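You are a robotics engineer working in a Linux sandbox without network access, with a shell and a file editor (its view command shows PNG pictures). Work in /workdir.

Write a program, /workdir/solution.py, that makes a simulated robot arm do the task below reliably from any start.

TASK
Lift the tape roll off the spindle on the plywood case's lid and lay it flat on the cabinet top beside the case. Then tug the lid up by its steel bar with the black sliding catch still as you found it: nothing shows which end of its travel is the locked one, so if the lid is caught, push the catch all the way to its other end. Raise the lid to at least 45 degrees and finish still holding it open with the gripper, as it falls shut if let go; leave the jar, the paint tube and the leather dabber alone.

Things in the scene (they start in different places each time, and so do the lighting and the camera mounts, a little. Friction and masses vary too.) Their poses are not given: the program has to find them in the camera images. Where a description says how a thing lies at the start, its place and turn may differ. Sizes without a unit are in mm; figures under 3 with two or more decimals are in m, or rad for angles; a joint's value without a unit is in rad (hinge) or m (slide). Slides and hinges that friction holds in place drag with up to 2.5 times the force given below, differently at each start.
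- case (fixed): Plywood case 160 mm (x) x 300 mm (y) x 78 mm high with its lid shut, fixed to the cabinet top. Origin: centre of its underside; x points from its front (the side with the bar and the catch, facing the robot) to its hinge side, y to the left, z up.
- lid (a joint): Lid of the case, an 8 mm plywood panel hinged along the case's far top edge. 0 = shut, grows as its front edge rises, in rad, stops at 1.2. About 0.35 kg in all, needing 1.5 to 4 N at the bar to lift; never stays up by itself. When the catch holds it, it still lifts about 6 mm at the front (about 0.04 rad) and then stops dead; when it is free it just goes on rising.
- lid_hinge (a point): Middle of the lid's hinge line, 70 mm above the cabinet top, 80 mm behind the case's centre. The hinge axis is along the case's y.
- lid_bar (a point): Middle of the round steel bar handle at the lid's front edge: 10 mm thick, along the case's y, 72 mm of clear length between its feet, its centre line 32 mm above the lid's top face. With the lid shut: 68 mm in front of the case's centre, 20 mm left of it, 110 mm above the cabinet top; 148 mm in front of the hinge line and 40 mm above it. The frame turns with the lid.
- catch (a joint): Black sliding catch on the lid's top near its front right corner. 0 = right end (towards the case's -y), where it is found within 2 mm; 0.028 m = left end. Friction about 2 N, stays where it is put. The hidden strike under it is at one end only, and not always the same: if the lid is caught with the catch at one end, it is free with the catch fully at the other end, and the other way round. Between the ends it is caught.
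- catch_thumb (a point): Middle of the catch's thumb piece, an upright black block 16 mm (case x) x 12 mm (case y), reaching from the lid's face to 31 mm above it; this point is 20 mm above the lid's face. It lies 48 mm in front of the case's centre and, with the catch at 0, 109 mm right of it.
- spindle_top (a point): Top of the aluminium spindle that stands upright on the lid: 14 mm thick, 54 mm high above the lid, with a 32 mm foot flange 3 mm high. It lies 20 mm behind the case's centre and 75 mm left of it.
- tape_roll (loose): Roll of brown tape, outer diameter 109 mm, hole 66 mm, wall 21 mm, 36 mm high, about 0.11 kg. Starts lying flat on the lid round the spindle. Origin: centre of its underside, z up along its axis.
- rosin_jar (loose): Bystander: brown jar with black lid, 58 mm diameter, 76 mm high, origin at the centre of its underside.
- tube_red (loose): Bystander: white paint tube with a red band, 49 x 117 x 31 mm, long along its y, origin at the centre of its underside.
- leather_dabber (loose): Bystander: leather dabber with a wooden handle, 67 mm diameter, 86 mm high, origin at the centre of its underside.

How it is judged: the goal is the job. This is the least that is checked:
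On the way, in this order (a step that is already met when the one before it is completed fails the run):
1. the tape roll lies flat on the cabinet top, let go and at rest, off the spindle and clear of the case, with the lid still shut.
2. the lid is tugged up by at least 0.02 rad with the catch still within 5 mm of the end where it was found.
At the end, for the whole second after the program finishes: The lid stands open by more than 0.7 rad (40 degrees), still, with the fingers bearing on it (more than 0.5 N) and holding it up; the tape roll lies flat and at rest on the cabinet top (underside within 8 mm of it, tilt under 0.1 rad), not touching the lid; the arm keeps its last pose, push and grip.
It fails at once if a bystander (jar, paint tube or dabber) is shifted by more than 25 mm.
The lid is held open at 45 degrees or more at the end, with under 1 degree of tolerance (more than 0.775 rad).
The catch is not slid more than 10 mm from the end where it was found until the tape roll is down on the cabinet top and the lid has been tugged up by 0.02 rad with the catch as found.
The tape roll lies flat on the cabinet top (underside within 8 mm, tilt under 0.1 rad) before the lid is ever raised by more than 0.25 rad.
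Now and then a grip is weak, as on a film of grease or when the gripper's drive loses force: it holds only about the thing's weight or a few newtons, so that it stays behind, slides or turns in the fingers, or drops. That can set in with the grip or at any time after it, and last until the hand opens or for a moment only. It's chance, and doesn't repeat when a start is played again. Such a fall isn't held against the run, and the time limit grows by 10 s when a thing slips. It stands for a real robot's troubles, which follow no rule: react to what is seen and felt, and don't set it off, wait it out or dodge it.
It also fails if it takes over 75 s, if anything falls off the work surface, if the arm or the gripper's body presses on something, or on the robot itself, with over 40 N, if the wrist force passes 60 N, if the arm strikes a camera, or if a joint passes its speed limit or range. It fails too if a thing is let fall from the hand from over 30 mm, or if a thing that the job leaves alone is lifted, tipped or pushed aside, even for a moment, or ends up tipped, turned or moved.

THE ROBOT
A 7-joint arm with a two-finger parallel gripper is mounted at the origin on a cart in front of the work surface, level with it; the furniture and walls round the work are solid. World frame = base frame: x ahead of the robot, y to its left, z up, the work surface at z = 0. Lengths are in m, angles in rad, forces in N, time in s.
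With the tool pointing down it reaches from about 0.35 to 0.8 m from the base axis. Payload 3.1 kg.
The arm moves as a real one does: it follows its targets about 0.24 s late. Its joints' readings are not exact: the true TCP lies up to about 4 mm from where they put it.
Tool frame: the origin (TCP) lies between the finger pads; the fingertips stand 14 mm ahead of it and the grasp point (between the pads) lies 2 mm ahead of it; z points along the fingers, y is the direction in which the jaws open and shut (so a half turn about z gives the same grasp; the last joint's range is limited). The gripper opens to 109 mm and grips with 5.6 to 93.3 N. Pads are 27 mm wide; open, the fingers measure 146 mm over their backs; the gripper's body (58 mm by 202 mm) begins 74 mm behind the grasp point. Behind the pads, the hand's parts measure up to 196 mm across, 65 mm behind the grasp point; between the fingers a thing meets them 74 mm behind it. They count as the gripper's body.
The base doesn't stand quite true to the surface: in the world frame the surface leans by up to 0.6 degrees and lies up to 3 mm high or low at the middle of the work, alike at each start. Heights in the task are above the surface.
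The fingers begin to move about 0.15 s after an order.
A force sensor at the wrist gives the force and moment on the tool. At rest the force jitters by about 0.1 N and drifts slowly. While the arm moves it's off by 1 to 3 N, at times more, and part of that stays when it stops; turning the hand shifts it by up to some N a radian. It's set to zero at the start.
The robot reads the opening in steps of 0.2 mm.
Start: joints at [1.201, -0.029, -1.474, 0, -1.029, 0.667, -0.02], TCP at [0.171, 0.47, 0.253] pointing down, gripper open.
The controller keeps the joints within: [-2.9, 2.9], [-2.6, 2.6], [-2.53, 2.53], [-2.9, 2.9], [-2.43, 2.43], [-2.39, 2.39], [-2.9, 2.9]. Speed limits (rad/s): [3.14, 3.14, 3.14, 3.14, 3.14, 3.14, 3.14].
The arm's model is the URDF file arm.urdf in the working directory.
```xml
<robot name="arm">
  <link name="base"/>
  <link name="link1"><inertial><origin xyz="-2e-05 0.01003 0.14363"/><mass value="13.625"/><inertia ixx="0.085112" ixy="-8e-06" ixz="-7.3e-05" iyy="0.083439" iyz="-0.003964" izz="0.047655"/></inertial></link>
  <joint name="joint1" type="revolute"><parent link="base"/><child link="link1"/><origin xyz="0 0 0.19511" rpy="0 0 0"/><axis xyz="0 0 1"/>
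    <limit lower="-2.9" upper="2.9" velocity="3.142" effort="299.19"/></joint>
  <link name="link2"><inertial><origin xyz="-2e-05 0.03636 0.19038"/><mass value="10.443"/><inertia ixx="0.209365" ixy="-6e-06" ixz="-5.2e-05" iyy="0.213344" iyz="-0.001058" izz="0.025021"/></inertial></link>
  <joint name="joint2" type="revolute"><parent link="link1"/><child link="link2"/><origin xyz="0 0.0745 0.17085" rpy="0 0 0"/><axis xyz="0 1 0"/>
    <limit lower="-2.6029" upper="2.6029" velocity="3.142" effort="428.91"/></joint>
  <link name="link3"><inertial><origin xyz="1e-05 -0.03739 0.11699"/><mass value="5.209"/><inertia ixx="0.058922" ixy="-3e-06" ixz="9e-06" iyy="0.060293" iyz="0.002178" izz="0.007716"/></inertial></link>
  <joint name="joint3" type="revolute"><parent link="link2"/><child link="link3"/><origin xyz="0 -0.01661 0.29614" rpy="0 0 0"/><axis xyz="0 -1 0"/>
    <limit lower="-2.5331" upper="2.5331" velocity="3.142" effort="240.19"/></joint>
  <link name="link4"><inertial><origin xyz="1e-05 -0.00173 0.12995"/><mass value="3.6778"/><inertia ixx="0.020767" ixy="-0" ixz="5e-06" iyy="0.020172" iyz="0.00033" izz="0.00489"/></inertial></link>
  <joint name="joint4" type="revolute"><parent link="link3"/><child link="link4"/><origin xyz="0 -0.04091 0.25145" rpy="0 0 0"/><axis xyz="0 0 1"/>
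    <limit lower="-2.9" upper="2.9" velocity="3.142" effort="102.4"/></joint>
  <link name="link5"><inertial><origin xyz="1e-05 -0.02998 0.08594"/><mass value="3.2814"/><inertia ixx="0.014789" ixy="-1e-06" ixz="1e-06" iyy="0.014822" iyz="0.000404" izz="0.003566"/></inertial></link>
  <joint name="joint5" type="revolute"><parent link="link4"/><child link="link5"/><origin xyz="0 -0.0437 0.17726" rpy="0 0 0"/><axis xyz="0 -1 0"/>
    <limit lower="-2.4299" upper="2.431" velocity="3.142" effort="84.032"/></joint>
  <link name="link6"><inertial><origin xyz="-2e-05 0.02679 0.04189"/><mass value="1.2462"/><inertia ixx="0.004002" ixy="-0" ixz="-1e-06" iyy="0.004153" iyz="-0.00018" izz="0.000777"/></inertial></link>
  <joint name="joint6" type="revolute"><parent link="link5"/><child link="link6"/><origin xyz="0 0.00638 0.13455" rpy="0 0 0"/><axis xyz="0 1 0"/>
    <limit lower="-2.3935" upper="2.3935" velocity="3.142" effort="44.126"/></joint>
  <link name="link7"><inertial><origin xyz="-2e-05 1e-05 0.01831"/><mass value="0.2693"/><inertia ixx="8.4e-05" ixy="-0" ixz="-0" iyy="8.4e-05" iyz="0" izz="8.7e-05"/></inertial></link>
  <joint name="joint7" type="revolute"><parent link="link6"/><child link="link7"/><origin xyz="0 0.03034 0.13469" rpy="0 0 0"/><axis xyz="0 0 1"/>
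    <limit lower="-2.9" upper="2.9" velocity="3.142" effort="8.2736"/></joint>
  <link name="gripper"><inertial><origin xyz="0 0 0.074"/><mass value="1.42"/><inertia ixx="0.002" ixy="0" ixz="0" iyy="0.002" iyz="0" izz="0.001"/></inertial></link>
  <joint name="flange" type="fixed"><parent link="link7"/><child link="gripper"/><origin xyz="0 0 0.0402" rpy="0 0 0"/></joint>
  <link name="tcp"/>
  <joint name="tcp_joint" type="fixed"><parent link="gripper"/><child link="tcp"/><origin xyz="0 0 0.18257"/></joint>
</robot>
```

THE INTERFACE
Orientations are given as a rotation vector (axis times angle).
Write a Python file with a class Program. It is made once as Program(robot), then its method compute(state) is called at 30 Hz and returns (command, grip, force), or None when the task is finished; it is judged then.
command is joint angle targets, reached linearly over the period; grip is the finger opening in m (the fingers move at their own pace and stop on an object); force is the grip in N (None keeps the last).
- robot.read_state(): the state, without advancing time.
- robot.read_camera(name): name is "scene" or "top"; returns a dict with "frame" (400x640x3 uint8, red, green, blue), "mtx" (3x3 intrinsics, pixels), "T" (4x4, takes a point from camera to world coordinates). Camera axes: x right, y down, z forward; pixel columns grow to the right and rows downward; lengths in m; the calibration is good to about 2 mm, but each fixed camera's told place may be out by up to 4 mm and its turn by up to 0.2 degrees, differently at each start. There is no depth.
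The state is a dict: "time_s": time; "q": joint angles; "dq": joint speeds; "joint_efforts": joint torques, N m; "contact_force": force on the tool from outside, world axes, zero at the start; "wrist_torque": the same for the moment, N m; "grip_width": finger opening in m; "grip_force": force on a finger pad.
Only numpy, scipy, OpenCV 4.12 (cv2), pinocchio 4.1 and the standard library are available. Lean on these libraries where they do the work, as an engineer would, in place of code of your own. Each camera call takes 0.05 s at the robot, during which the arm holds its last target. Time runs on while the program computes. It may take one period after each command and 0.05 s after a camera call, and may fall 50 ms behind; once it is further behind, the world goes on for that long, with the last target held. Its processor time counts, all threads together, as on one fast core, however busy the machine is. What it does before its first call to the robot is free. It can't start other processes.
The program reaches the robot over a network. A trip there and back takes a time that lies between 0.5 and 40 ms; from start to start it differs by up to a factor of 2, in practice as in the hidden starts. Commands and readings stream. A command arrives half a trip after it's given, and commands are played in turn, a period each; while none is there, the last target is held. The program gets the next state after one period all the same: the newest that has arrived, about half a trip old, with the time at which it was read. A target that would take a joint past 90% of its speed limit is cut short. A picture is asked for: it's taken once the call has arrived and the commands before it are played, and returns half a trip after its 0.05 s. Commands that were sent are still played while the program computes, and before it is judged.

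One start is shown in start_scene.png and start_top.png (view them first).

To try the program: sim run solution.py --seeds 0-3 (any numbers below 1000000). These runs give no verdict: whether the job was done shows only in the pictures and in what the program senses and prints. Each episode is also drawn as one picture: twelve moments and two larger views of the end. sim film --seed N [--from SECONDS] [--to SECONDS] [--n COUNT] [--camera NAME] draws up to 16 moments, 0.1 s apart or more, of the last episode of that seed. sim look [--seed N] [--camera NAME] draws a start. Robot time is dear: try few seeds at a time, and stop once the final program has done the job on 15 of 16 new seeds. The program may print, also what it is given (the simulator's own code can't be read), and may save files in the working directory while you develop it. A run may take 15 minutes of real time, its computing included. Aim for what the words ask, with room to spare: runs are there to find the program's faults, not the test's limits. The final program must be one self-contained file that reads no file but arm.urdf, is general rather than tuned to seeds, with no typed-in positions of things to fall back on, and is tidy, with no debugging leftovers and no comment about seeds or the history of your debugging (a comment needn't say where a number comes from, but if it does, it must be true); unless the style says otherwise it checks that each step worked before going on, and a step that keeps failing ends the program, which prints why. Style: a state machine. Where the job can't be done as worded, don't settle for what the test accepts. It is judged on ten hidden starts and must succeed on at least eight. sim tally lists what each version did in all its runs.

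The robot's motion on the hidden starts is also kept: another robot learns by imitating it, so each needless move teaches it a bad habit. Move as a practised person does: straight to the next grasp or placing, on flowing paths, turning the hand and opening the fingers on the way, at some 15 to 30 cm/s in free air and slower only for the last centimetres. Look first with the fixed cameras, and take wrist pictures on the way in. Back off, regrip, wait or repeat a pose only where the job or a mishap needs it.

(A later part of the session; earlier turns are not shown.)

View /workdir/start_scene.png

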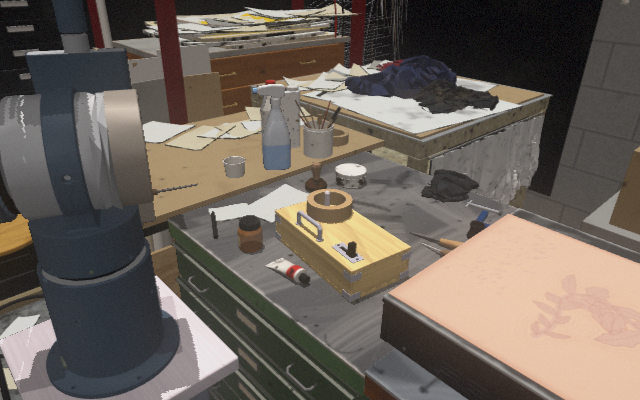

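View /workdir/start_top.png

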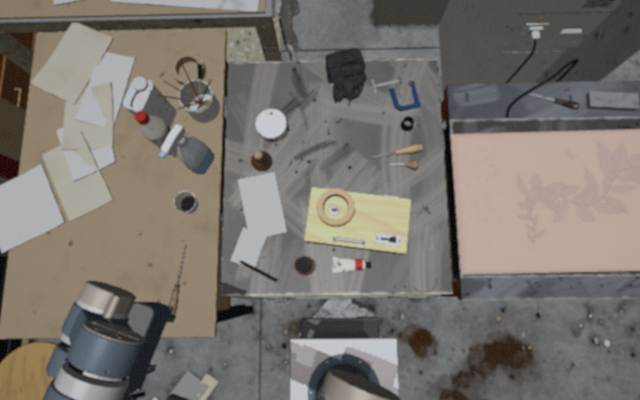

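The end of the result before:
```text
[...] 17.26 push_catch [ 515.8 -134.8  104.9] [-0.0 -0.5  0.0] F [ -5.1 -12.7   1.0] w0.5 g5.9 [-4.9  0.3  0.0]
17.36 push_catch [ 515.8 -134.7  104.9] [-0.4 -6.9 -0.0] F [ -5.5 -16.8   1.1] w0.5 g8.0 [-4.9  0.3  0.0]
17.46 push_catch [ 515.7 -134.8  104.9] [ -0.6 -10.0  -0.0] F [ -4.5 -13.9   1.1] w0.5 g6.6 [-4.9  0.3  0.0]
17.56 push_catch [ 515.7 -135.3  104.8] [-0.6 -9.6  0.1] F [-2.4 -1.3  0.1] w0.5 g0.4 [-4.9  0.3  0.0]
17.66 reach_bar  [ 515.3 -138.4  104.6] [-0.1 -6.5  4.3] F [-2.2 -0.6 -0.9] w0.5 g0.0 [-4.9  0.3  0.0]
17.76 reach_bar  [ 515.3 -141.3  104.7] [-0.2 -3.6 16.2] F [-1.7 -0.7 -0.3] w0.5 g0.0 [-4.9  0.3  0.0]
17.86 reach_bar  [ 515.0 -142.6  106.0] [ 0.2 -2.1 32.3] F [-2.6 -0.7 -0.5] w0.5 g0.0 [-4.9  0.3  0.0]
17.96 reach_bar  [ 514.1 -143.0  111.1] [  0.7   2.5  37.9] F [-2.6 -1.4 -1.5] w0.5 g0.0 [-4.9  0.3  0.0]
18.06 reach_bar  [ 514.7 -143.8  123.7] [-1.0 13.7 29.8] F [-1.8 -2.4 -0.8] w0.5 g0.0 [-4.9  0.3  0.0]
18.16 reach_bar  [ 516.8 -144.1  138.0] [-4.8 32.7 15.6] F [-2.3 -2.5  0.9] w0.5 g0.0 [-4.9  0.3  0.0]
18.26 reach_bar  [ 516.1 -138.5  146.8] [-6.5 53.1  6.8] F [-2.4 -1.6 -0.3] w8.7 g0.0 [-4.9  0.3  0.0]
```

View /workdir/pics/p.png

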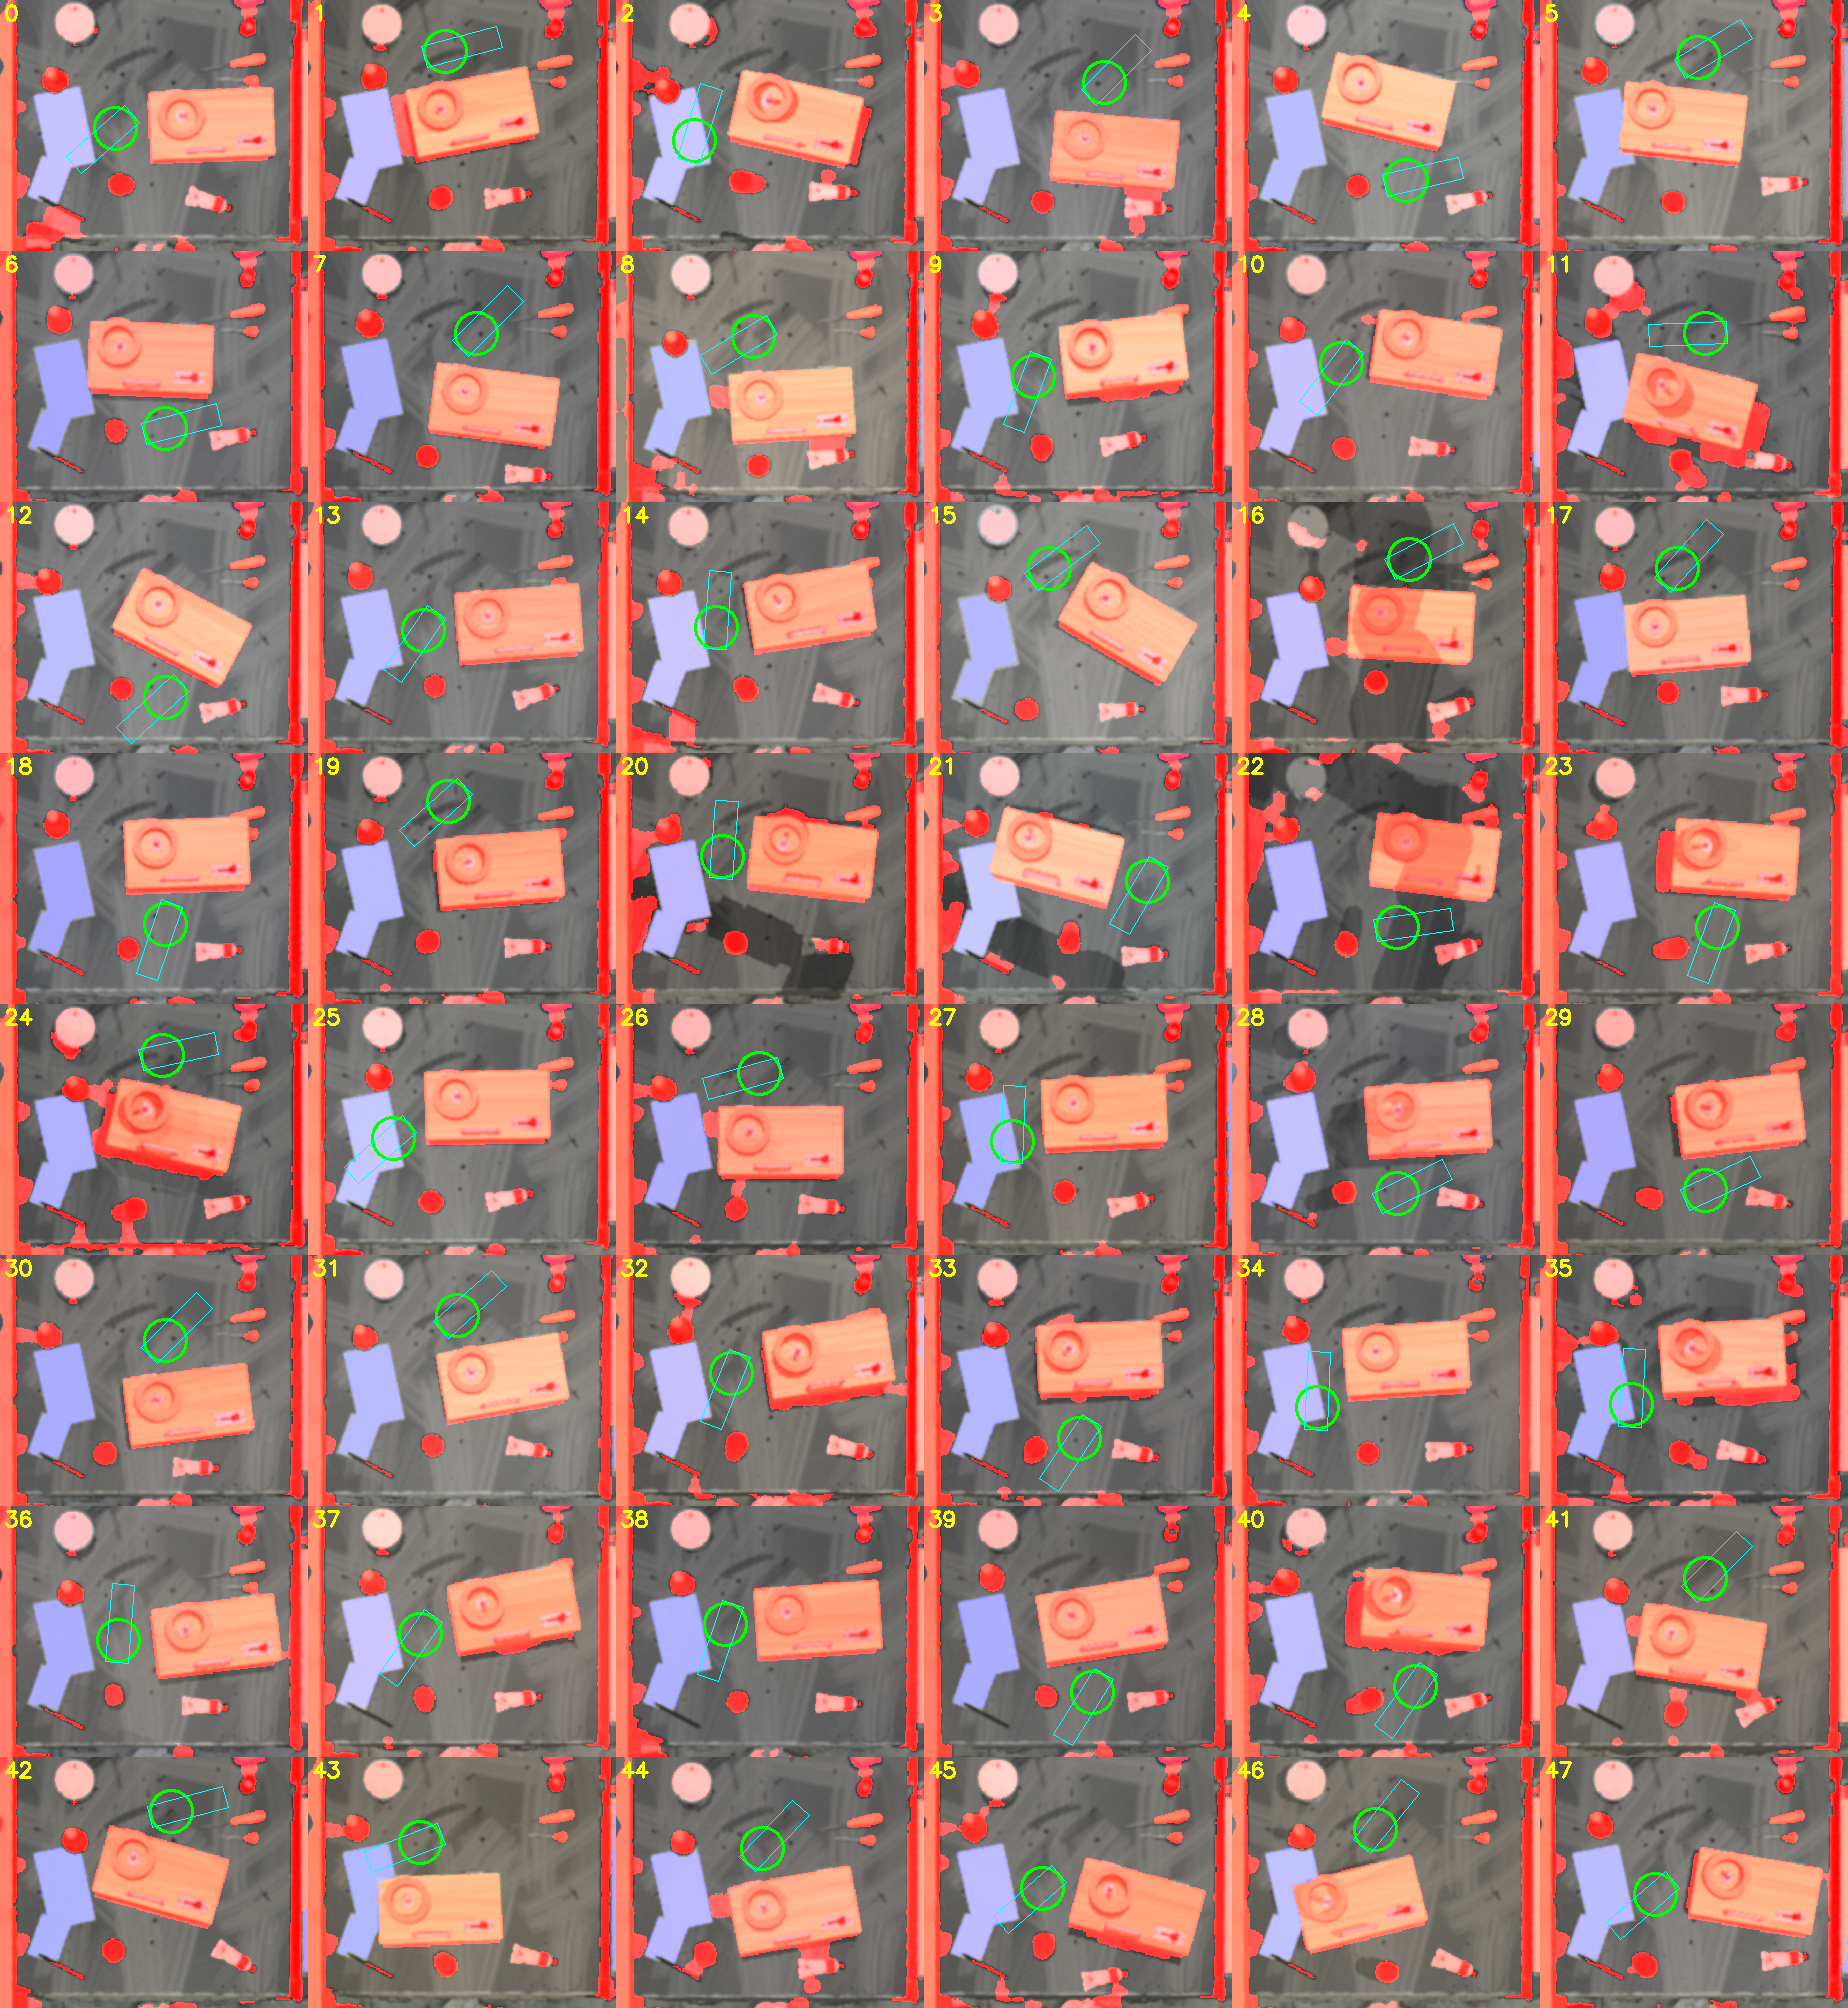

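```bash
cd /workdir; sed -n '1,/def pose/p' solution.py
```

```text
"""Take the tape roll off the case, free the lid's catch if need be, and hold the lid open.

Two fixed cameras locate the case, the roll and a free spot; the wrist force sensor and the finger
opening confirm every step. The steps are the states of Program. Units: m, rad, N, s.
"""
import os
from collections import Counter, deque
from itertools import product
from typing import NamedTuple

import cv2
import numpy as np
import pinocchio as pin
from scipy import ndimage, optimize
from scipy.spatial.transform import Rotation

DT = 1 / 30
UP = np.array([0.0, 0.0, 1.0])

# The case, in its own frame, with the lid shut.
CASE_HALF = np.array([0.080, 0.150])
LID_Z = 0.078
LID_OVERHANG = 0.0027  # all round, as the pictures show it
HINGE = np.array([0.080, 0.020, 0.070])  # the point of the hinge line behind the bar's middle
BAR = np.array([-0.068, 0.020, 0.110])
BAR_THICKNESS = 0.010
THUMB = np.array([-0.048, -0.109, 0.098])  # with the catch at its right end
THUMB_HALF_WIDTH = 0.006
CATCH_TRAVEL = 0.028
CAUGHT_LIFT = 0.006  # how far the bar rises before the catch stops it
SPINDLE_TOP = np.array([0.020, 0.075, 0.132])
SPINDLE_RADIUS = 0.007

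ROLL_OUTER, ROLL_HEIGHT = 0.0545, 0.036
ROLL_INNER = 0.0375  # as pictures and grips show the hole, a little wider than its nominal 66 mm
ROLL_PLAY = ROLL_INNER - SPINDLE_RADIUS  # how far off-centre it can lie round the spindle

# The hand.
TIP = 0.014  # fingertips ahead of the TCP
PAD_HALF_WIDTH = 0.0135
FINGER_THICKNESS = 0.017
BODY_HALF = np.array([0.029, 0.101])
REACH = (0.36, 0.78)  # of the TCP from the base axis, pointing down

# Speeds.
FAST, SLOW, CREEP = 0.28, 0.04, 0.018
ACCELERATION = 0.8
TUG_RATE, RAISE_RATE = 0.13, 0.8  # of the lid, rad/s
GIVE = 0.001  # m/s of yielding for each newton of strain on the bar

# Grips. A depth is how far the fingertips reach below the roll's top or the bar's middle.
ROLL_GRIP, ROLL_DEPTH = 25.0, 0.024
ROLL_PAD_SEAT = np.sqrt(ROLL_INNER ** 2 - PAD_HALF_WIDTH ** 2)  # a flat pad in the hole, from its middle
ROLL_GRIP_RADIUS = (ROLL_PAD_SEAT + ROLL_OUTER) / 2
LIGHT_GRIP, PAD_TOUCH = 6.0, 3.0
BAR_GRIP, BAR_DEPTH, BAR_OPENING = 24.0, 0.015, 0.036

# Changes of the wrist force that mean something.
LANDED, BLOCKED, CAUGHT, CATCH_STOPPED, SNAGGED = 4.0, 7.0, 11.0, 11.0, 22.0

OPEN_ANGLE = np.radians(55)
HAND_FOLLOWS = 0.5  # share of the lid's turn that the hand makes too, keeping its fingertips off the lid


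def rot_z(angle):
    return Rotation.from_rotvec(angle * UP).as_matrix()


def heading(angle):
    """Horizontal unit vector(s) at the given angle(s) from the x axis."""
    return np.stack([np.cos(angle), np.sin(angle), np.zeros_like(angle)], axis=-1)


def level(point, height):
    return np.r_[point[:2], height]


RING = heading(np.linspace(0, 2 * np.pi, 36, endpoint=False))


class Case:
    """Pose of the case in the world."""

    def __init__(self, x, y, z, yaw):
        self.origin, self.yaw, self.axes = np.array([x, y, z]), yaw, rot_z(yaw)

    def world(self, points):
        return points @ self.axes.T + self.origin

    def local(self, points):
        return (points - self.origin) @ self.axes

    def fittings_distance(self, points):
        """Horizontal distance of points from the bar, the catch's thumb piece and the spindle."""
        fittings = np.vstack([BAR + np.outer(np.linspace(-0.042, 0.042, 9), [0, 1, 0]), THUMB, SPINDLE_TOP])
        return np.linalg.norm((self.local(points)[..., None, :] - fittings)[..., :2], axis=-1).min(axis=-1) - 0.008

    def distance(self, points):
        """Horizontal distance of points from the case's outline, 0 inside it."""
        return np.linalg.norm(np.maximum(np.abs(self.local(points)[..., :2]) - CASE_HALF, 0), axis=-1)


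# ---------------------------------------------------------------------------------------------- vision

def warmth(colour):
    """How yellow or brown a colour is, much the same in light and in shade."""
    return np.log((colour[..., :2].max(axis=-1) + 2) / (colour[..., 2] + 2))


def lit_wood(colour):
    """A tone in which the lid outshines both the case's sides and whatever lies round it."""
    return colour @ np.array([0.6, 0.5, -0.6]) / 200


class View:
    """A calibrated picture. `shift` corrects the camera's told place."""

    def __init__(self, shot, shift=0.0):
        self.image = shot["frame"].astype(np.float32)
        self.mtx, self.axes = np.asarray(shot["mtx"]), shot["T"][:3, :3]
        self.place = shot["T"][:3, 3] + shift

    def project(self, points):
        rays = (points - self.place) @ self.axes @ self.mtx.T
        return rays[..., :2] / rays[..., 2:]

    def sample(self, pixels):
        """Colours at a two-dimensional array of pixel positions."""
        return cv2.remap(self.image, pixels.astype(np.float32), None, cv2.INTER_LINEAR,
                         borderMode=cv2.BORDER_REPLICATE)

    def normals(self, points, tangents, outward):
        """Pixels of edge points, and the edges' unit normals in the picture, towards `outward`."""
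        pixels = self.project(points)
        along = self.project(points + 1e-3 * tangents) - pixels
        normals = along[:, ::-1] * [1, -1] / np.linalg.norm(along, axis=1, keepdims=True)
        side = np.sum(normals * (self.project(points + 1e-3 * outward) - pixels), axis=1)
        return pixels, normals * np.where(side < 0, -1, 1)[:, None]

    def edges(self, pixels, normals, span, tone):
        """Where `tone` falls most steeply within `span` pixels along each normal, and by how much."""
        offsets = np.arange(-span, span + 0.1, 0.25)
        line = pixels[:, None] + offsets[None, :, None] * normals[:, None]
        fall = tone(self.sample(line - 0.5 * normals[:, None])) - tone(self.sample(line + 0.5 * normals[:, None]))
        peak = fall.max(axis=1)
        weight = np.maximum(fall - 0.6 * peak[:, None], 0) + 1e-9
        weight *= np.abs(offsets - offsets[fall.argmax(axis=1)][:, None]) <= 1.5
        return pixels + normals * (weight @ offsets / weight.sum(axis=1))[:, None], peak


class Plan:
    """The top picture redrawn on a level grid, as brightness and warmth relative to the cabinet top."""

    CELL = 0.003

    def __init__(self, view, height):
        xs, ys = np.arange(0.2, 1.0, self.CELL), np.arange(-0.5, 0.5, self.CELL)
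        self.points = np.stack(np.broadcast_arrays(xs[:, None], ys[None, :], height), axis=-1)
        colour = cv2.GaussianBlur(view.sample(view.project(self.points)), (0, 0), 1.0)
        grey = np.median(colour[20:-20:3, 60:-60:3].reshape(-1, 3), axis=0)
        self.brightness = np.log((colour + 2) / (grey + 2)).mean(axis=2)
        self.warmth = warmth(colour) - warmth(grey)

    def disc(self, radius):
        size = 2 * round(radius / self.CELL) + 1
        return cv2.getStructuringElement(cv2.MORPH_ELLIPSE, (size, size))

    def opened(self, mask, radius):
        return cv2.morphologyEx(mask.astype(np.uint8), cv2.MORPH_OPEN, self.disc(radius)) > 0

    def clearance(self, blocked):
        """Function giving the distance of world points from the blocked cells."""
        field = cv2.distanceTransform((~blocked).astype(np.uint8), cv2.DIST_L2, 5) * self.CELL

        def lookup(points):
            cells = np.moveaxis((points[..., :2] - self.points[0, 0, :2]) / self.CELL, -1, 0)
            return ndimage.map_coordinates(field, cells, order=0)
        return lookup


def guess_case(top):
    """Rough pose of the case: the lid-sized rectangle that is warm-coloured inside and grey all round."""
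    plan = Plan(top, LID_Z)
    warm = cv2.blur(np.clip(plan.warmth / 0.15, 0, 1), (3, 3))[::3, ::3]
    axis = np.arange(-23, 24) * 3 * plan.CELL
    window = np.stack(np.broadcast_arrays(axis[:, None], axis, 0.0), axis=-1)
    centres = plan.points[::3, ::3]
    beyond_reach = (np.linalg.norm(centres[..., :2], axis=2) > REACH[1]) | (np.abs(centres[..., 1]) > 0.3)
    best, most = None, -np.inf
    for yaw in np.radians(np.arange(-64, 65, 4)):
        distance = Case(0, 0, 0, yaw).distance(window)
        template = np.where(distance < 0.003, 1, np.where(distance < 0.03, -1, 0)).astype(np.float32)
        match = cv2.filter2D(warm, -1, template, borderType=cv2.BORDER_REPLICATE)
        match[beyond_reach] = -np.inf
        if match.max() > most:
            x, y, _ = centres[np.unravel_index(match.argmax(), match.shape)]
            best, most = Case(x, y, 0.0, yaw), match.max()
    return best


def lid_outline():
    """Points round the lid's face, with their outward directions, in the case's frame."""
    points, outward = [], []
    for axis, count in ((0, 50), (1, 30)):
        for sign in (-1, 1):
            edge = np.full((count, 3), LID_Z)
            edge[:, axis] = sign * (CASE_HALF[axis] + LID_OVERHANG)
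            edge[:, 1 - axis] = np.linspace(-0.92, 0.92, count) * CASE_HALF[1 - axis]
            points.append(edge)
            outward.append(np.tile(sign * np.eye(3)[axis], (count, 1)))
    return np.vstack(points), np.vstack(outward)


def find_case(top, scene):
    """Fit the case's edges in both views at once, letting each camera's place give a little.

    Its silhouette, which any lighting shows, leads to the sharper edges of the lid.
    Returns the case and the two cameras' shifts, or None if the edges are not there.
    """
    rough = guess_case(top)
    lid, outward = lid_outline()
    foot = (lid - LID_OVERHANG * outward) * [1, 1, 0]
    # Unknowns: the case's x, y, z and yaw, and the two cameras' shifts.
    fit = np.r_[rough.origin, rough.yaw, np.zeros(6)]
    trust = 1 / np.r_[np.inf, np.inf, 0.0015, np.inf, np.full(6, 0.002)]

    def placed(fit, index, points):
        return Case(*fit[:4]).world(points) - fit[4 + 3 * index:7 + 3 * index]

    for tone, span in ((warmth, 6.0), (warmth, 3.0), (lit_wood, 3.0), (lit_wood, 1.5)):
        edges = []
        for index, view in enumerate((top, scene)):
            facing = np.sum((rough.local(view.place) - lid) * outward, axis=1) > 0.05
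            points = np.where(facing[:, None], foot, lid) if tone is warmth else lid
            out = outward @ rot_z(fit[3]).T
            pixels, normals = view.normals(placed(fit, index, points), np.cross(UP, out), out)
            found, strength = view.edges(pixels, normals, span, tone)
            seen = strength > 0.04
            edges.append((view, points[seen], found[seen], normals[seen]))

        def misfits(fit):
            return np.concatenate([np.sum((view.project(placed(fit, index, points)) - found) * normals, axis=1)
                                   for index, (view, points, found, normals) in enumerate(edges)])

        fit = optimize.least_squares(lambda fit: np.r_[np.arctan(misfits(fit) * 3 / span), fit * trust],
                                     fit, x_scale=0.003, max_nfev=12).x
    if np.sum(np.abs(misfits(fit)) < 0.7) < 0.75 * len(lid):
        return None
    return Case(*fit[:4]), fit[4:7], fit[7:10]


def rim_steps(view, centres, points, tangents, outward):
    """Fall in colour outwards across edges of the roll, for each trial place of its top face's middle."""
    _, normals = view.normals(centres.mean(axis=0) + points, tangents, outward)
    pixels = view.project(centres[:, None] + points)
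    return view.sample(pixels - 0.7 * normals) - view.sample(pixels + 0.7 * normals)


def face_steps(view, centres):
    """Steps across the two rims of the roll's top face."""
    outward = np.vstack([RING, -RING])
    return rim_steps(view, centres, np.vstack([ROLL_OUTER * RING, ROLL_INNER * RING]), np.cross(UP, outward), outward)


def outline_contrast(view, centres):
    """How clearly the roll's silhouette shows, from 0 to 1; unlike its top face, it shows in shade too."""
    towards = (view.place - centres.mean(axis=0)) * [1, 1, 0]
    near, far, foot = RING[RING @ towards > 0], RING[RING @ towards <= 0], -ROLL_HEIGHT * UP
    arcs = [(ROLL_OUTER * far, far), (ROLL_OUTER * near + foot, near)]
    from_above = view.axes[2, 2] < -0.8
    if from_above:
        arcs += [(ROLL_INNER * near, -near), (ROLL_INNER * far + foot, -far)]
    edges = [(points, np.cross(UP, outward), outward) for points, outward in arcs]
    if not from_above:
        across = np.cross(UP, towards) / np.linalg.norm(towards)
        for flank in (np.tile(across, (9, 1)), np.tile(-across, (9, 1))):
            edges.append((ROLL_OUTER * flank + np.outer(np.linspace(0.1, 0.9, 9), foot), np.tile(UP, (9, 1)), flank))
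    steps = rim_steps(view, centres, *map(np.vstack, zip(*edges)))
    return np.tanh(np.linalg.norm(steps, axis=2) / 30).mean(axis=1)


def best_place(score, guess, span):
    """The place within `span` of `guess`, and level with it, that scores highest."""
    for reach, step in ((span, max(0.002, span / 80)), (0.003, 0.0004)):
        axis = np.arange(-reach, reach + 1e-9, step)
        places = guess + np.stack(np.broadcast_arrays(axis[:, None], axis, 0.0), axis=-1).reshape(-1, 3)
        guess = places[score(places).argmax()]
    return guess


def find_roll_on_lid(views, case, around, span, least_contrast=0.6):
    """Middle of the top face of the roll lying flat on the lid near a point of the case, or None."""
    def score(centres):
        return sum(outline_contrast(view, centres) + np.tanh(face_steps(view, centres)[..., 0] / 45).mean(axis=1)
                   for view in views)

    centre = best_place(score, case.world(level(around, LID_Z + ROLL_HEIGHT)), span)
    return centre if np.mean([outline_contrast(view, centre[None]) for view in views]) > least_contrast else None


def find_roll_on_cabinet(top, case):
    """Middle of the top face of the roll lying flat on the cabinet, a brown ring on grey or white, or None."""
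    def score(centres):
        return np.tanh(face_steps(top, centres) @ np.array([1, 0, -1]) / 30).mean(axis=1)

    centre = best_place(score, np.array([np.mean(REACH), 0.0, case.origin[2] + ROLL_HEIGHT]), 0.34)
    return centre if score(centre[None])[0] > 0.3 else None


def find_hand(view, empty, tcp, jaws, opening):
    """How far along `jaws` the hand appears from where its joints put it, or None if it isn't seen.

    The hand points down and faces the camera; `empty` is the same view without it.
    """
    heights = np.linspace(0.003, 0.045, 16) - TIP
    edges = [(opening / 2, heights), (opening / 2 + FINGER_THICKNESS - 0.0005, heights)]
    points = np.vstack([tcp + side * across * jaws + np.outer(up, UP) for across, up in edges for side in (-1, 1)])
    shifts = np.arange(-0.011, 0.0111, 0.00025)
    pixels = view.project(points + shifts[:, None, None] * jaws)
    _, normals = view.normals(points, UP, jaws)
    inward = 0.7 * normals * np.repeat([-1, 1, 1, -1], len(heights))[:, None]
    cover = [np.abs(view.sample(p) - empty.sample(p)).mean(axis=2) for p in (pixels + inward, pixels - inward)]
    score = np.tanh((cover[0] - cover[1]) / 50).mean(axis=1)
    return shifts[score.argmax()] if score.max() > 0.15 else None


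# -------------------------------------------------------------------------------------------- planning

class Cabinet:
    """What the top picture shows of the cabinet top: things standing on it, and sheets of paper."""

    def __init__(self, top, case):
        plan = Plan(top, case.origin[2])

        def patches(mask, least_area):
            labels, _ = ndimage.label(mask)
            return mask & (np.bincount(labels.ravel()) * plan.CELL ** 2 > least_area)[labels]

        on_case = case.distance(plan.points) < 0.004
        coloured = patches((plan.warmth > 0.12) | (plan.warmth < -0.3), 5e-5)
        paper = patches(plan.opened((plan.brightness > 0.25) & ~coloured & ~on_case, 0.009), 0.012)
        # Grey things are told from broad shadows by how they stand out from what lies close round them.
        lighter, darker = (cv2.morphologyEx(plan.brightness, operation, plan.disc(0.033))
                           for operation in (cv2.MORPH_TOPHAT, cv2.MORPH_BLACKHAT))
        bright = plan.opened(lighter > 0.3, 0.009) | (np.minimum(lighter, plan.brightness) > 0.2)
        bright |= plan.brightness > 0.35
        bright &= ~ndimage.binary_dilation(paper, iterations=4)
        dark = plan.opened(darker > 0.25, 0.015) | (darker > 0.4) & (plan.brightness < -0.5)
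        marked = cv2.morphologyEx((coloured | bright | dark).astype(np.uint8), cv2.MORPH_CLOSE, plan.disc(0.006)) > 0
        things = on_case | coloured | patches(marked, 4e-4)
        self.case = case
        self.from_things = plan.clearance(things)
        self.from_paper = plan.clearance(paper)
        self.from_others = plan.clearance(things & (case.distance(plan.points) > 0.04))

    def hand_room(self, tcp, yaw):
        """Room round the outline of the hand's body, for arrays of places and one yaw."""
        spine = np.linspace(-1, 1, 7)[:, None] * (BODY_HALF[1] - 0.015) * heading(yaw)
        return self.from_things(tcp[..., None, :] + spine).min(axis=-1) - BODY_HALF[0]

    def choose_spot(self, roll, yaw, lever):
        """The handiest free place for the roll's middle and the hand's yaw there, or None.

        The roll now lies at `roll`, and the TCP holds it `lever` from its middle along `yaw`.
        """
        xs, ys = np.arange(REACH[0], REACH[1] + 0.04, 0.008), np.arange(-0.4, 0.4, 0.008)
        spots = np.stack(np.broadcast_arrays(xs[:, None], ys, self.case.origin[2]), axis=-1).reshape(-1, 3)
        gap = self.case.distance(spots) - ROLL_OUTER
        spots = spots[(self.from_things(spots) > ROLL_OUTER + 0.012) & (gap > 0.022) & (gap < 0.13)]
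        if not len(spots):
            return None

        def shortfall(room, wanted):
            return np.maximum(wanted - room, 0)

        # Should the roll slip on the way, it must not come down on anything.
        route = roll + np.linspace(0, 1.2, 13)[:, None, None] * (spots - roll)
        cost = (np.linalg.norm((spots - roll)[:, :2], axis=1)
                + np.linalg.norm((spots - self.case.world(BAR))[:, :2], axis=1)
                + 8 * shortfall(self.from_things(spots) - ROLL_OUTER, 0.03)
                + 6 * shortfall(self.from_others(spots) - ROLL_OUTER, 0.045)
                + 4 * shortfall(self.from_others(route).min(axis=0) - ROLL_OUTER, 0.06)
                + 0.25 * (self.from_paper(spots) < ROLL_OUTER + 0.005)
                + 0.1 * (self.case.local(spots)[:, 0] > CASE_HALF[0]))
        best, least = None, np.inf
        for turn in np.radians(np.arange(-120, 121, 15)):
            tcp = spots + lever * heading(yaw + turn)
            radius, room = np.linalg.norm(tcp[:, :2], axis=1), self.hand_room(tcp, yaw + turn)
            wrist = np.arctan2(tcp[:, 1], tcp[:, 0]) - (yaw + turn) - np.pi / 2  # the last joint, roughly
            turning = abs(turn) + abs(yaw + turn - self.case.yaw)
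            total = cost + 0.08 * turning + 5 * shortfall(room, 0.025)
            total[(room < 0.008) | (radius < REACH[0]) | (radius > REACH[1]) | (np.abs(wrist) > 2.6)] = np.inf
            if total.min() < least:
                best, least = (spots[total.argmin()], yaw + turn), total.min()
        return best


# ---------------------------------------------------------------------------------------------- motion

def pose(place, yaw, tilt=0.0):
```

```bash
cd /workdir; for r in 300-303 304-307 308-311 312-315; do sim run solution.py --seeds $r | grep -v "s  \(survey\|reach_roll\|grip_roll\|carry_roll\|set_roll_down\|reach_bar\|grip_bar\|raise_lid\|hold_lid\|lower_lid\|push_catch\)$\|printed\|drawn" | sed 's/(forces.*limit)//'; done
python - <<'E'
import cv2,numpy as np,glob
t=[cv2.imread(sorted(glob.glob(f"pics/film_*_{i}.png"))[-1])[675:] for i in range(300,316)]
t=[np.hstack([a[50:350,160:470],a[110:410,760:1080]]) for a in t]
for i,a in enumerate(t): cv2.putText(a,str(300+i),(4,20),0,.7,(0,255,255),2)
for k in(0,1): cv2.imwrite(f"pics/end{k}.png",cv2.resize(np.vstack([np.hstack(t[8*k+2*i:8*k+2*i+2]) for i in range(4)]),None,fx=1.3,fy=1.3,interpolation=cv2.INTER_CUBIC))
E
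```

View /workdir/pics/end0.png

View /workdir/pics/end1.png

```text
seed 300: ran (17.16 s, 0.38 s of it while the program computed)
  peaks : {'wrist_N': 14.82, 'joint_speed': 0.29}
     15.8 s  done: the lid is held open at 54 degrees
seed 301: ran (17.19 s, 0.47 s of it while the program computed)
  peaks : {'wrist_N': 17.64, 'joint_speed': 0.35}
     15.9 s  done: the lid is held open at 54 degrees
seed 302: ran (23.86 s, 0.4 s of it while the program computed)
  peaks : {'wrist_N': 26.24, 'joint_speed': 0.39}
     13.7 s  the lid is caught
     22.5 s  done: the lid is held open at 54 degrees
seed 303: ran (17.31 s, 0.41 s of it while the program computed)
  peaks : {'wrist_N': 14.29, 'joint_speed': 0.36}
     16.0 s  done: the lid is held open at 53 degrees
4 run
seed 304: ran (23.63 s, 0.43 s of it while the program computed)
  peaks : {'wrist_N': 26.82, 'joint_speed': 0.35}
     13.5 s  the lid is caught
     22.3 s  done: the lid is held open at 53 degrees
seed 305: ran (16.99 s, 0.43 s of it while the program computed)
  peaks : {'wrist_N': 21.78, 'joint_speed': 0.39}
     15.7 s  done: the lid is held open at 53 degrees
seed 306: ran (17.35 s, 0.45 s of it while the program computed)
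  peaks : {'wrist_N': 16.65, 'joint_speed': 0.37}
     16.0 s  done: the lid is held open at 53 degrees
seed 307: ran (16.97 s, 0.37 s of it while the program computed)
  peaks : {'wrist_N': 16.56, 'joint_speed': 0.38}
     15.6 s  done: the lid is held open at 53 degrees
4 run
seed 308: ran (24.25 s, 0.23 s of it while the program computed)
  peaks : {'wrist_N': 25.37, 'joint_speed': 0.39}
     13.9 s  the lid is caught
     22.9 s  done: the lid is held open at 53 degrees
seed 309: ran (24.07 s, 0.28 s of it while the program computed)
  peaks : {'wrist_N': 21.57, 'joint_speed': 0.3}
     13.8 s  the lid is caught
     22.7 s  done: the lid is held open at 54 degrees
seed 310: ran (23.88 s, 0.33 s of it while the program computed)
  peaks : {'wrist_N': 18.89, 'joint_speed': 0.35}
     13.7 s  the lid is caught
     22.6 s  done: the lid is held open at 54 degrees
seed 311: ran (23.64 s, 0.28 s of it while the program computed)
  peaks : {'wrist_N': 20.89, 'joint_speed': 0.36}
     13.7 s  the lid is caught
     22.3 s  done: the lid is held open at 53 degrees
4 run
seed 312: ran (17.11 s, 0.38 s of it while the program computed)
  peaks : {'wrist_N': 15.94, 'joint_speed': 0.36}
     15.8 s  done: the lid is held open at 53 degrees
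seed 313: ran (17.4 s, 0.38 s of it while the program computed)
  peaks : {'wrist_N': 14.76, 'joint_speed': 0.39}
     16.1 s  done: the lid is held open at 53 degrees
seed 314: ran (24.37 s, 0.4 s of it while the program computed)
  peaks : {'wrist_N': 27.0, 'joint_speed': 0.41}
     14.1 s  the lid is caught
     23.0 s  done: the lid is held open at 54 degrees
seed 315: ran (23.93 s, 0.27 s of it while the program computed)
  peaks : {'wrist_N': 27.08, 'joint_speed': 0.39}
     13.6 s  the lid is caught
     22.6 s  done: the lid is held open at 54 degrees
4 run
```

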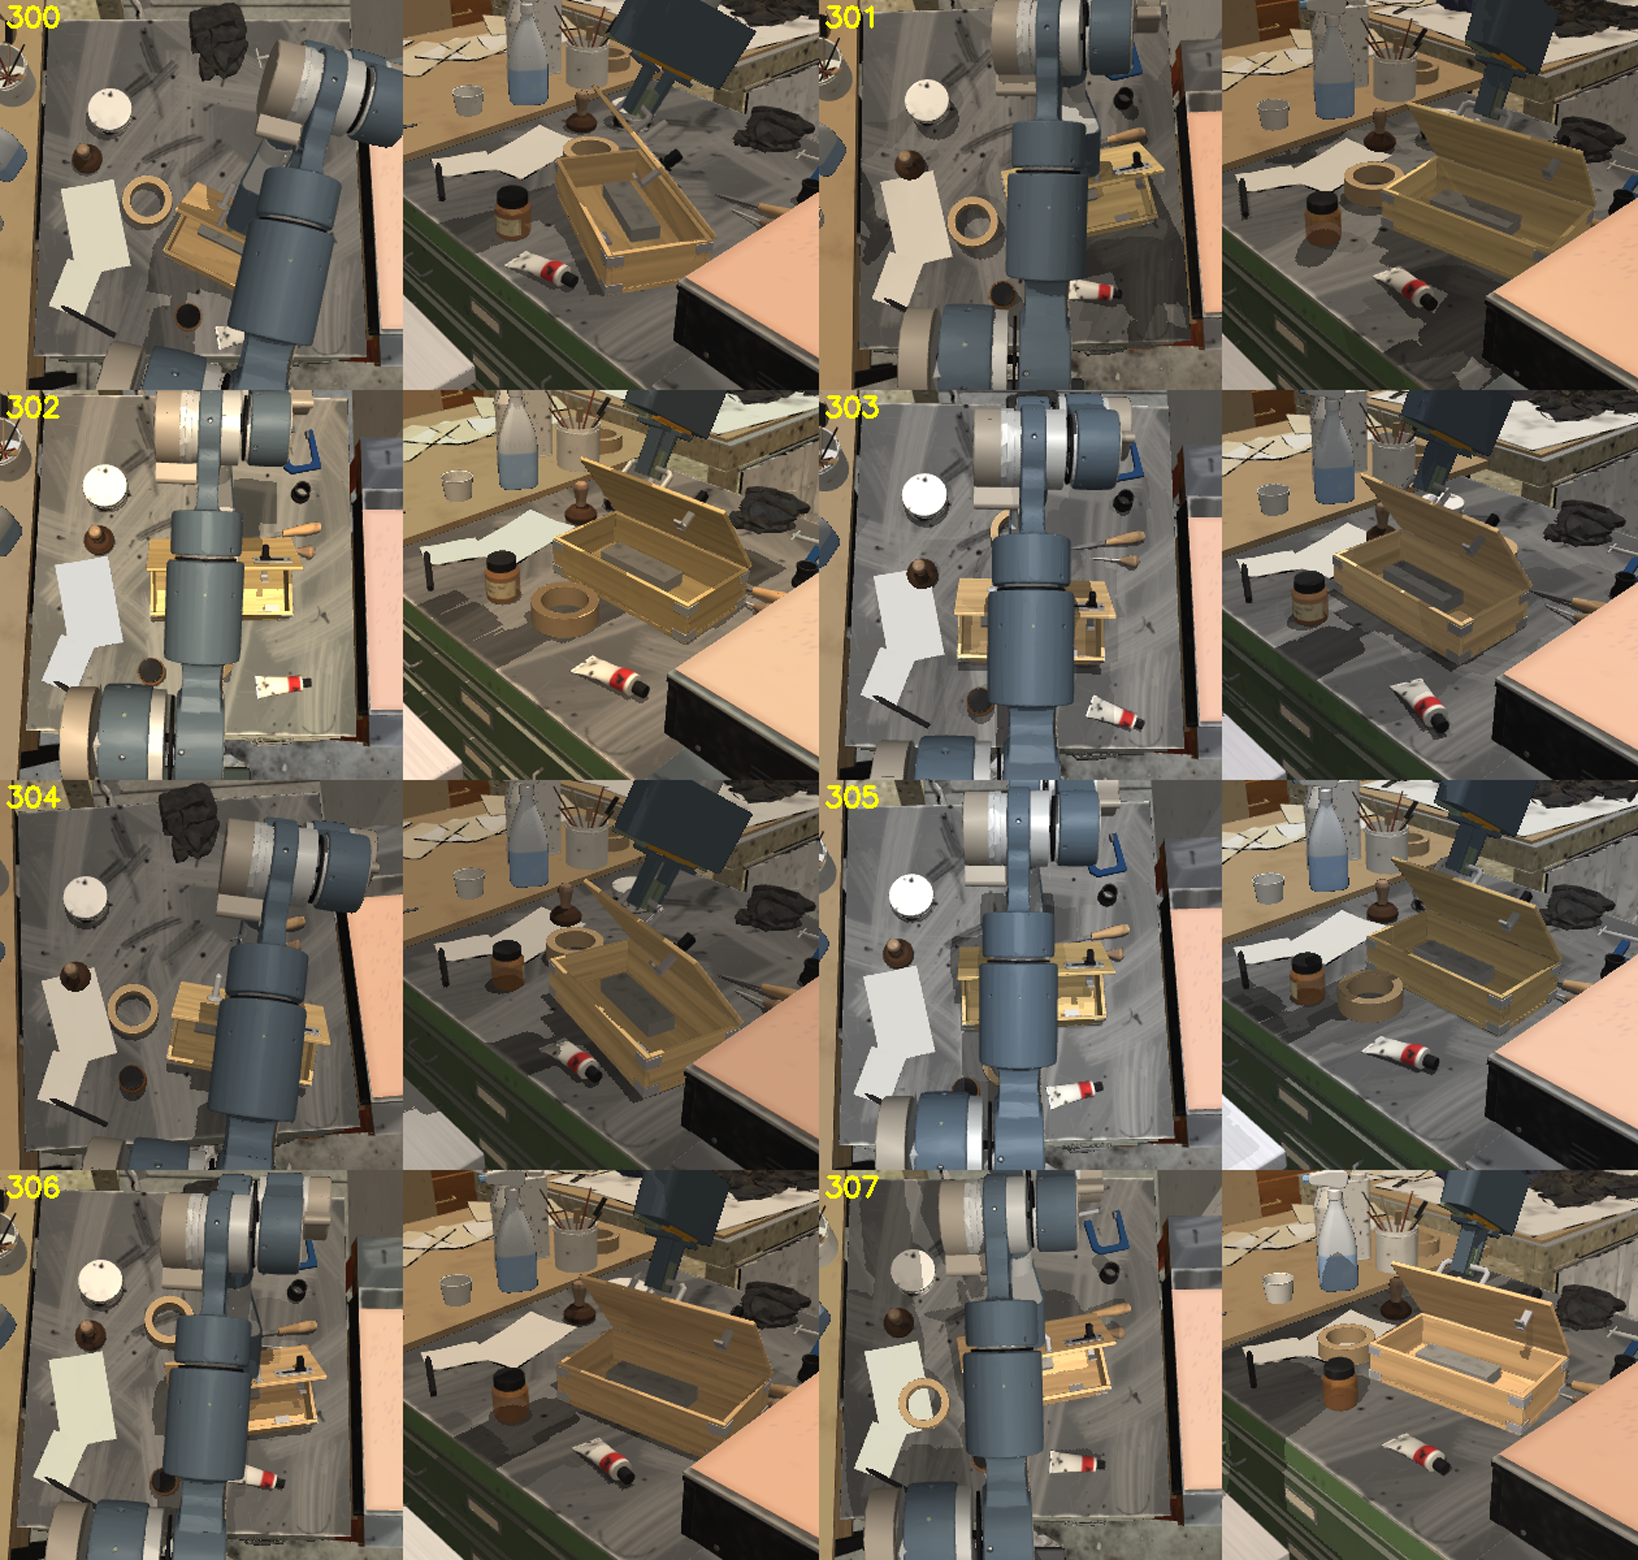

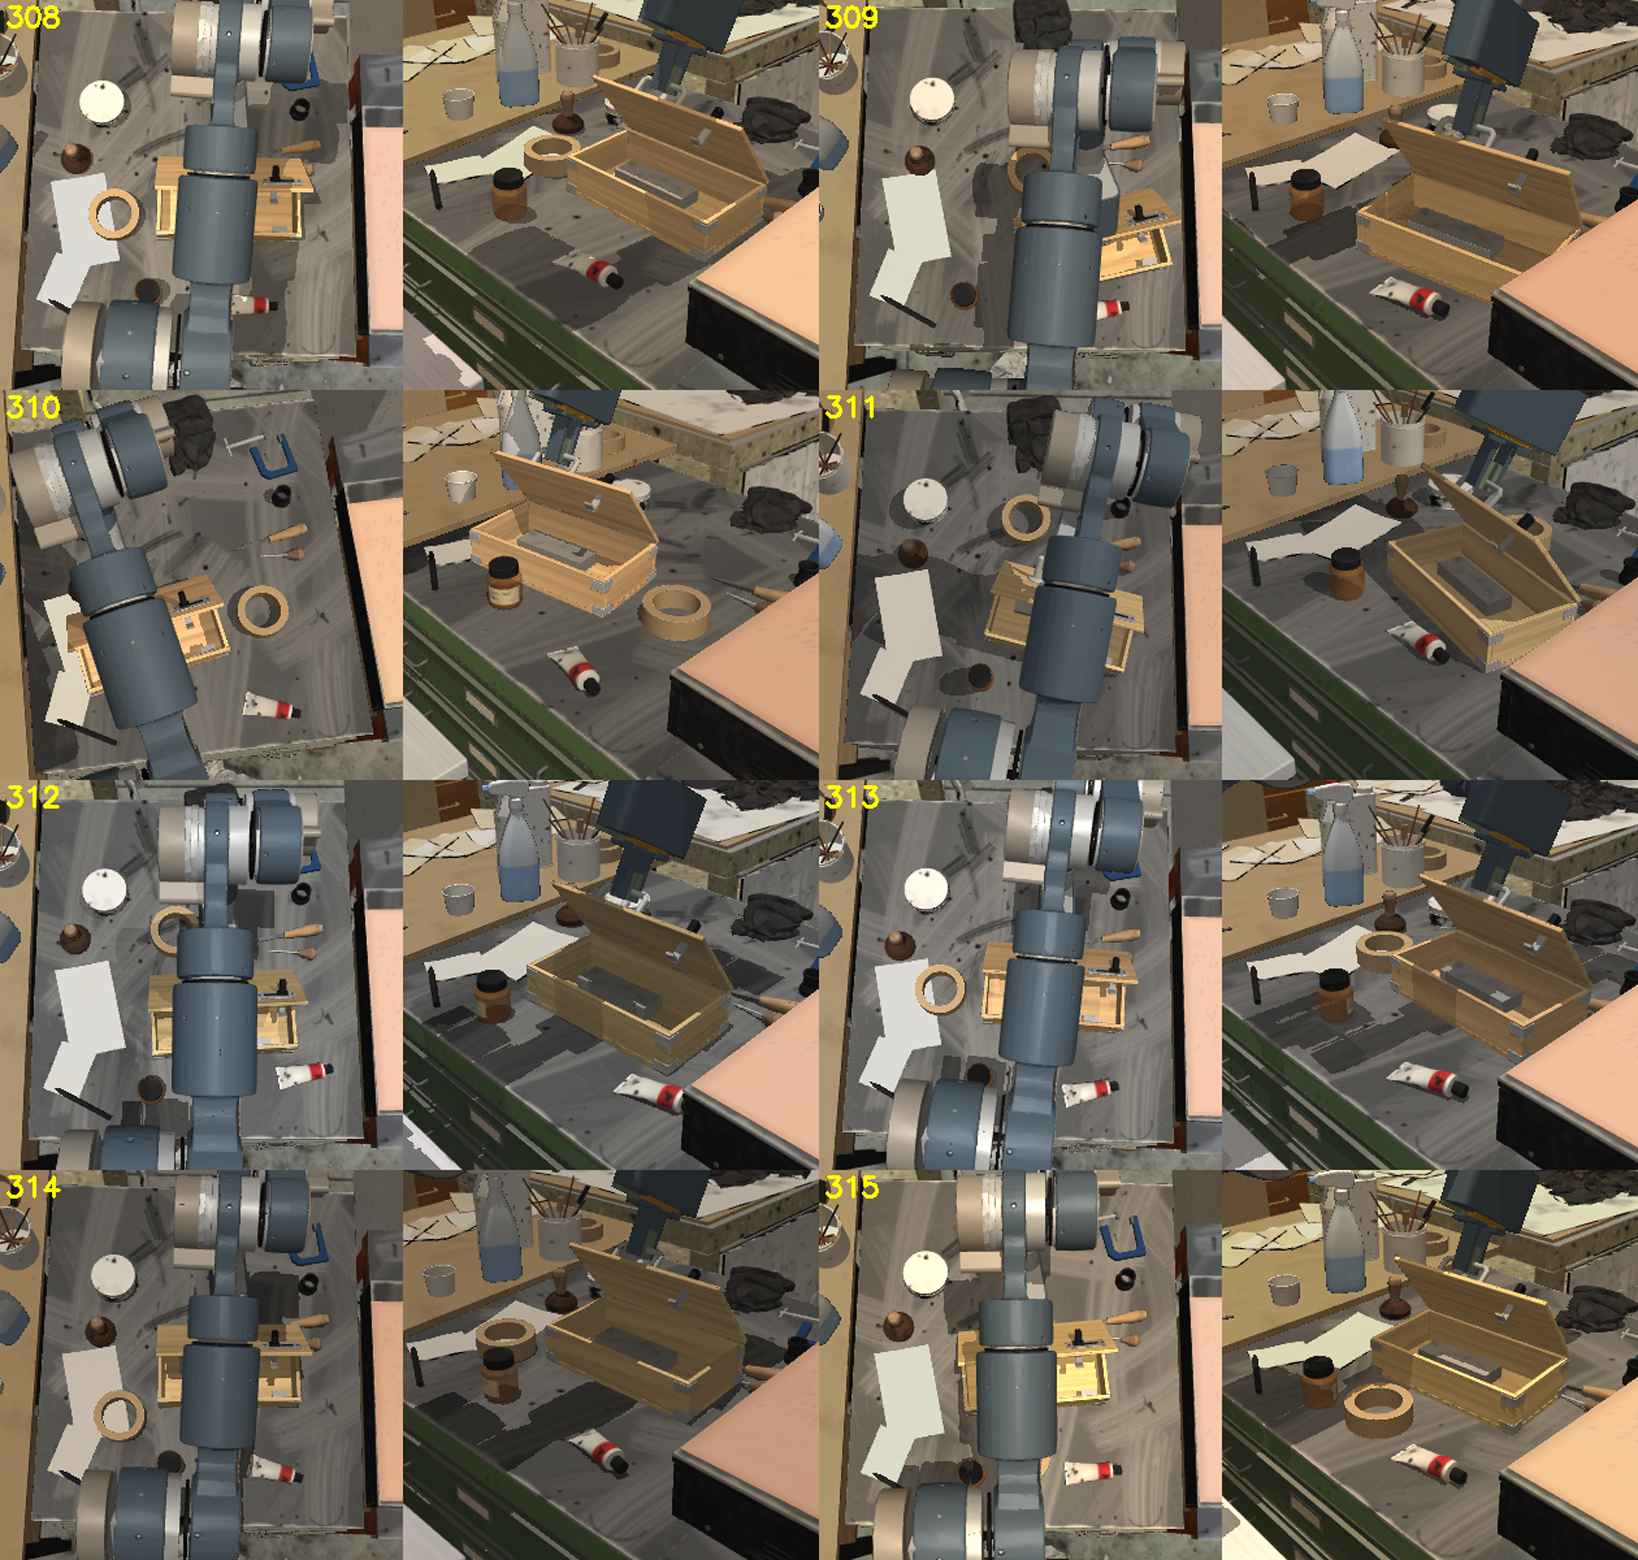

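```bash
cd /workdir; cat > dev/mock.py <<'E'
import sys,pickle; sys.path.insert(0,".")
import solution as S, numpy as np
for f in("log_617","log_619","log_610"):
    L,shots,*_=pickle.load(open(f"data/{f}.pkl","rb"))
    class R:
        st=dict(L[0]["st"]); left=list(shots)
        def read_state(s): return s.st
        def read_camera(s,n):
            m,c,_=s.left.pop(0); assert m==n,(m,n); return c
    r=R(); p=S.Program(r); print(f); z0=None; n=0
    while n<900:
        o=p.compute(r.st); n+=1
        if o is None: break
        held=o[1]==0 and p.target[2]<.14 and not p.setbacks
        r.st=dict(r.st,q=o[0],time_s=n/30,grip_width=.018 if held else o[1],grip_force=25. if held else 0.)
        if p.setbacks and not r.left and o[1]>0 and p.target[2]<.12: break
E
OPENBLAS_NUM_THREADS=1 python dev/mock.py; rm -rf __pycache__; sim tally solution.py | tail -12
```

```text
log_617
  0.0 s  survey
  0.0 s  reach_roll
  3.9 s  grip_roll
  5.2 s  carry_roll
  5.5 s  the roll slipped out of the fingers
  5.5 s  check_spindle
  6.5 s  reach_roll
  7.2 s  grip_roll
log_619
  0.0 s  survey
  0.0 s  reach_roll
  4.0 s  grip_roll
  5.3 s  carry_roll
  5.6 s  the roll slipped out of the fingers
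  5.6 s  check_spindle
  6.6 s  search_roll
  9.8 s  reach_bar
log_610
  0.0 s  survey
  0.0 s  reach_roll
  4.1 s  grip_roll
  5.4 s  carry_roll
  5.7 s  the roll slipped out of the fingers
  5.7 s  check_spindle
  6.7 s  search_roll
 10.1 s  reach_roll
version 1, dev/cap.py: 48 runs, on seeds 0-15,111,200-230; peak wrist force 1 N, highest fall 0 mm, largest shift of a thing to be left alone 0 mm
version 2, dev/probe.py: 1 runs, on seeds 5; peak wrist force 2 N, highest fall 0 mm, largest shift of a thing to be left alone 0 mm
version 3, dev/w.py: 2 runs, on seeds 0-1; peak wrist force 15 N, highest fall 0 mm, largest shift of a thing to be left alone 0 mm
version 4, dev/w.py: 4 runs, on seeds 1-4; peak wrist force 23 N, highest fall 0 mm, largest shift of a thing to be left alone 0 mm
version 5, dev/w.py: 4 runs, on seeds 5-8; peak wrist force 26 N, highest fall 0 mm, largest shift of a thing to be left alone 0 mm
version 6, dev/wd.py: 6 runs, on seeds 9-14; peak wrist force 18 N, highest fall 144 mm, largest shift of a thing to be left alone 1 mm
version 7, dev/wd.py: 1 runs, on seeds 15; peak wrist force 30 N, highest fall 0 mm, largest shift of a thing to be left alone 0 mm
version 8, dev/wd.py: 1 runs, on seeds 7; peak wrist force 14 N, highest fall 0 mm, largest shift of a thing to be left alone 0 mm
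version 9, solution.py: 16 runs, on seeds 100-115; peak wrist force 60 N, highest fall 0 mm, largest shift of a thing to be left alone 0 mm
version 10, dev/w.py: 2 runs, on seeds 110-111; peak wrist force 27 N, highest fall 0 mm, largest shift of a thing to be left alone 0 mm
version 11, solution.py as it stands: 16 runs, on seeds 300-315; peak wrist force 27 N, highest fall 0 mm, largest shift of a thing to be left alone 0 mm
```

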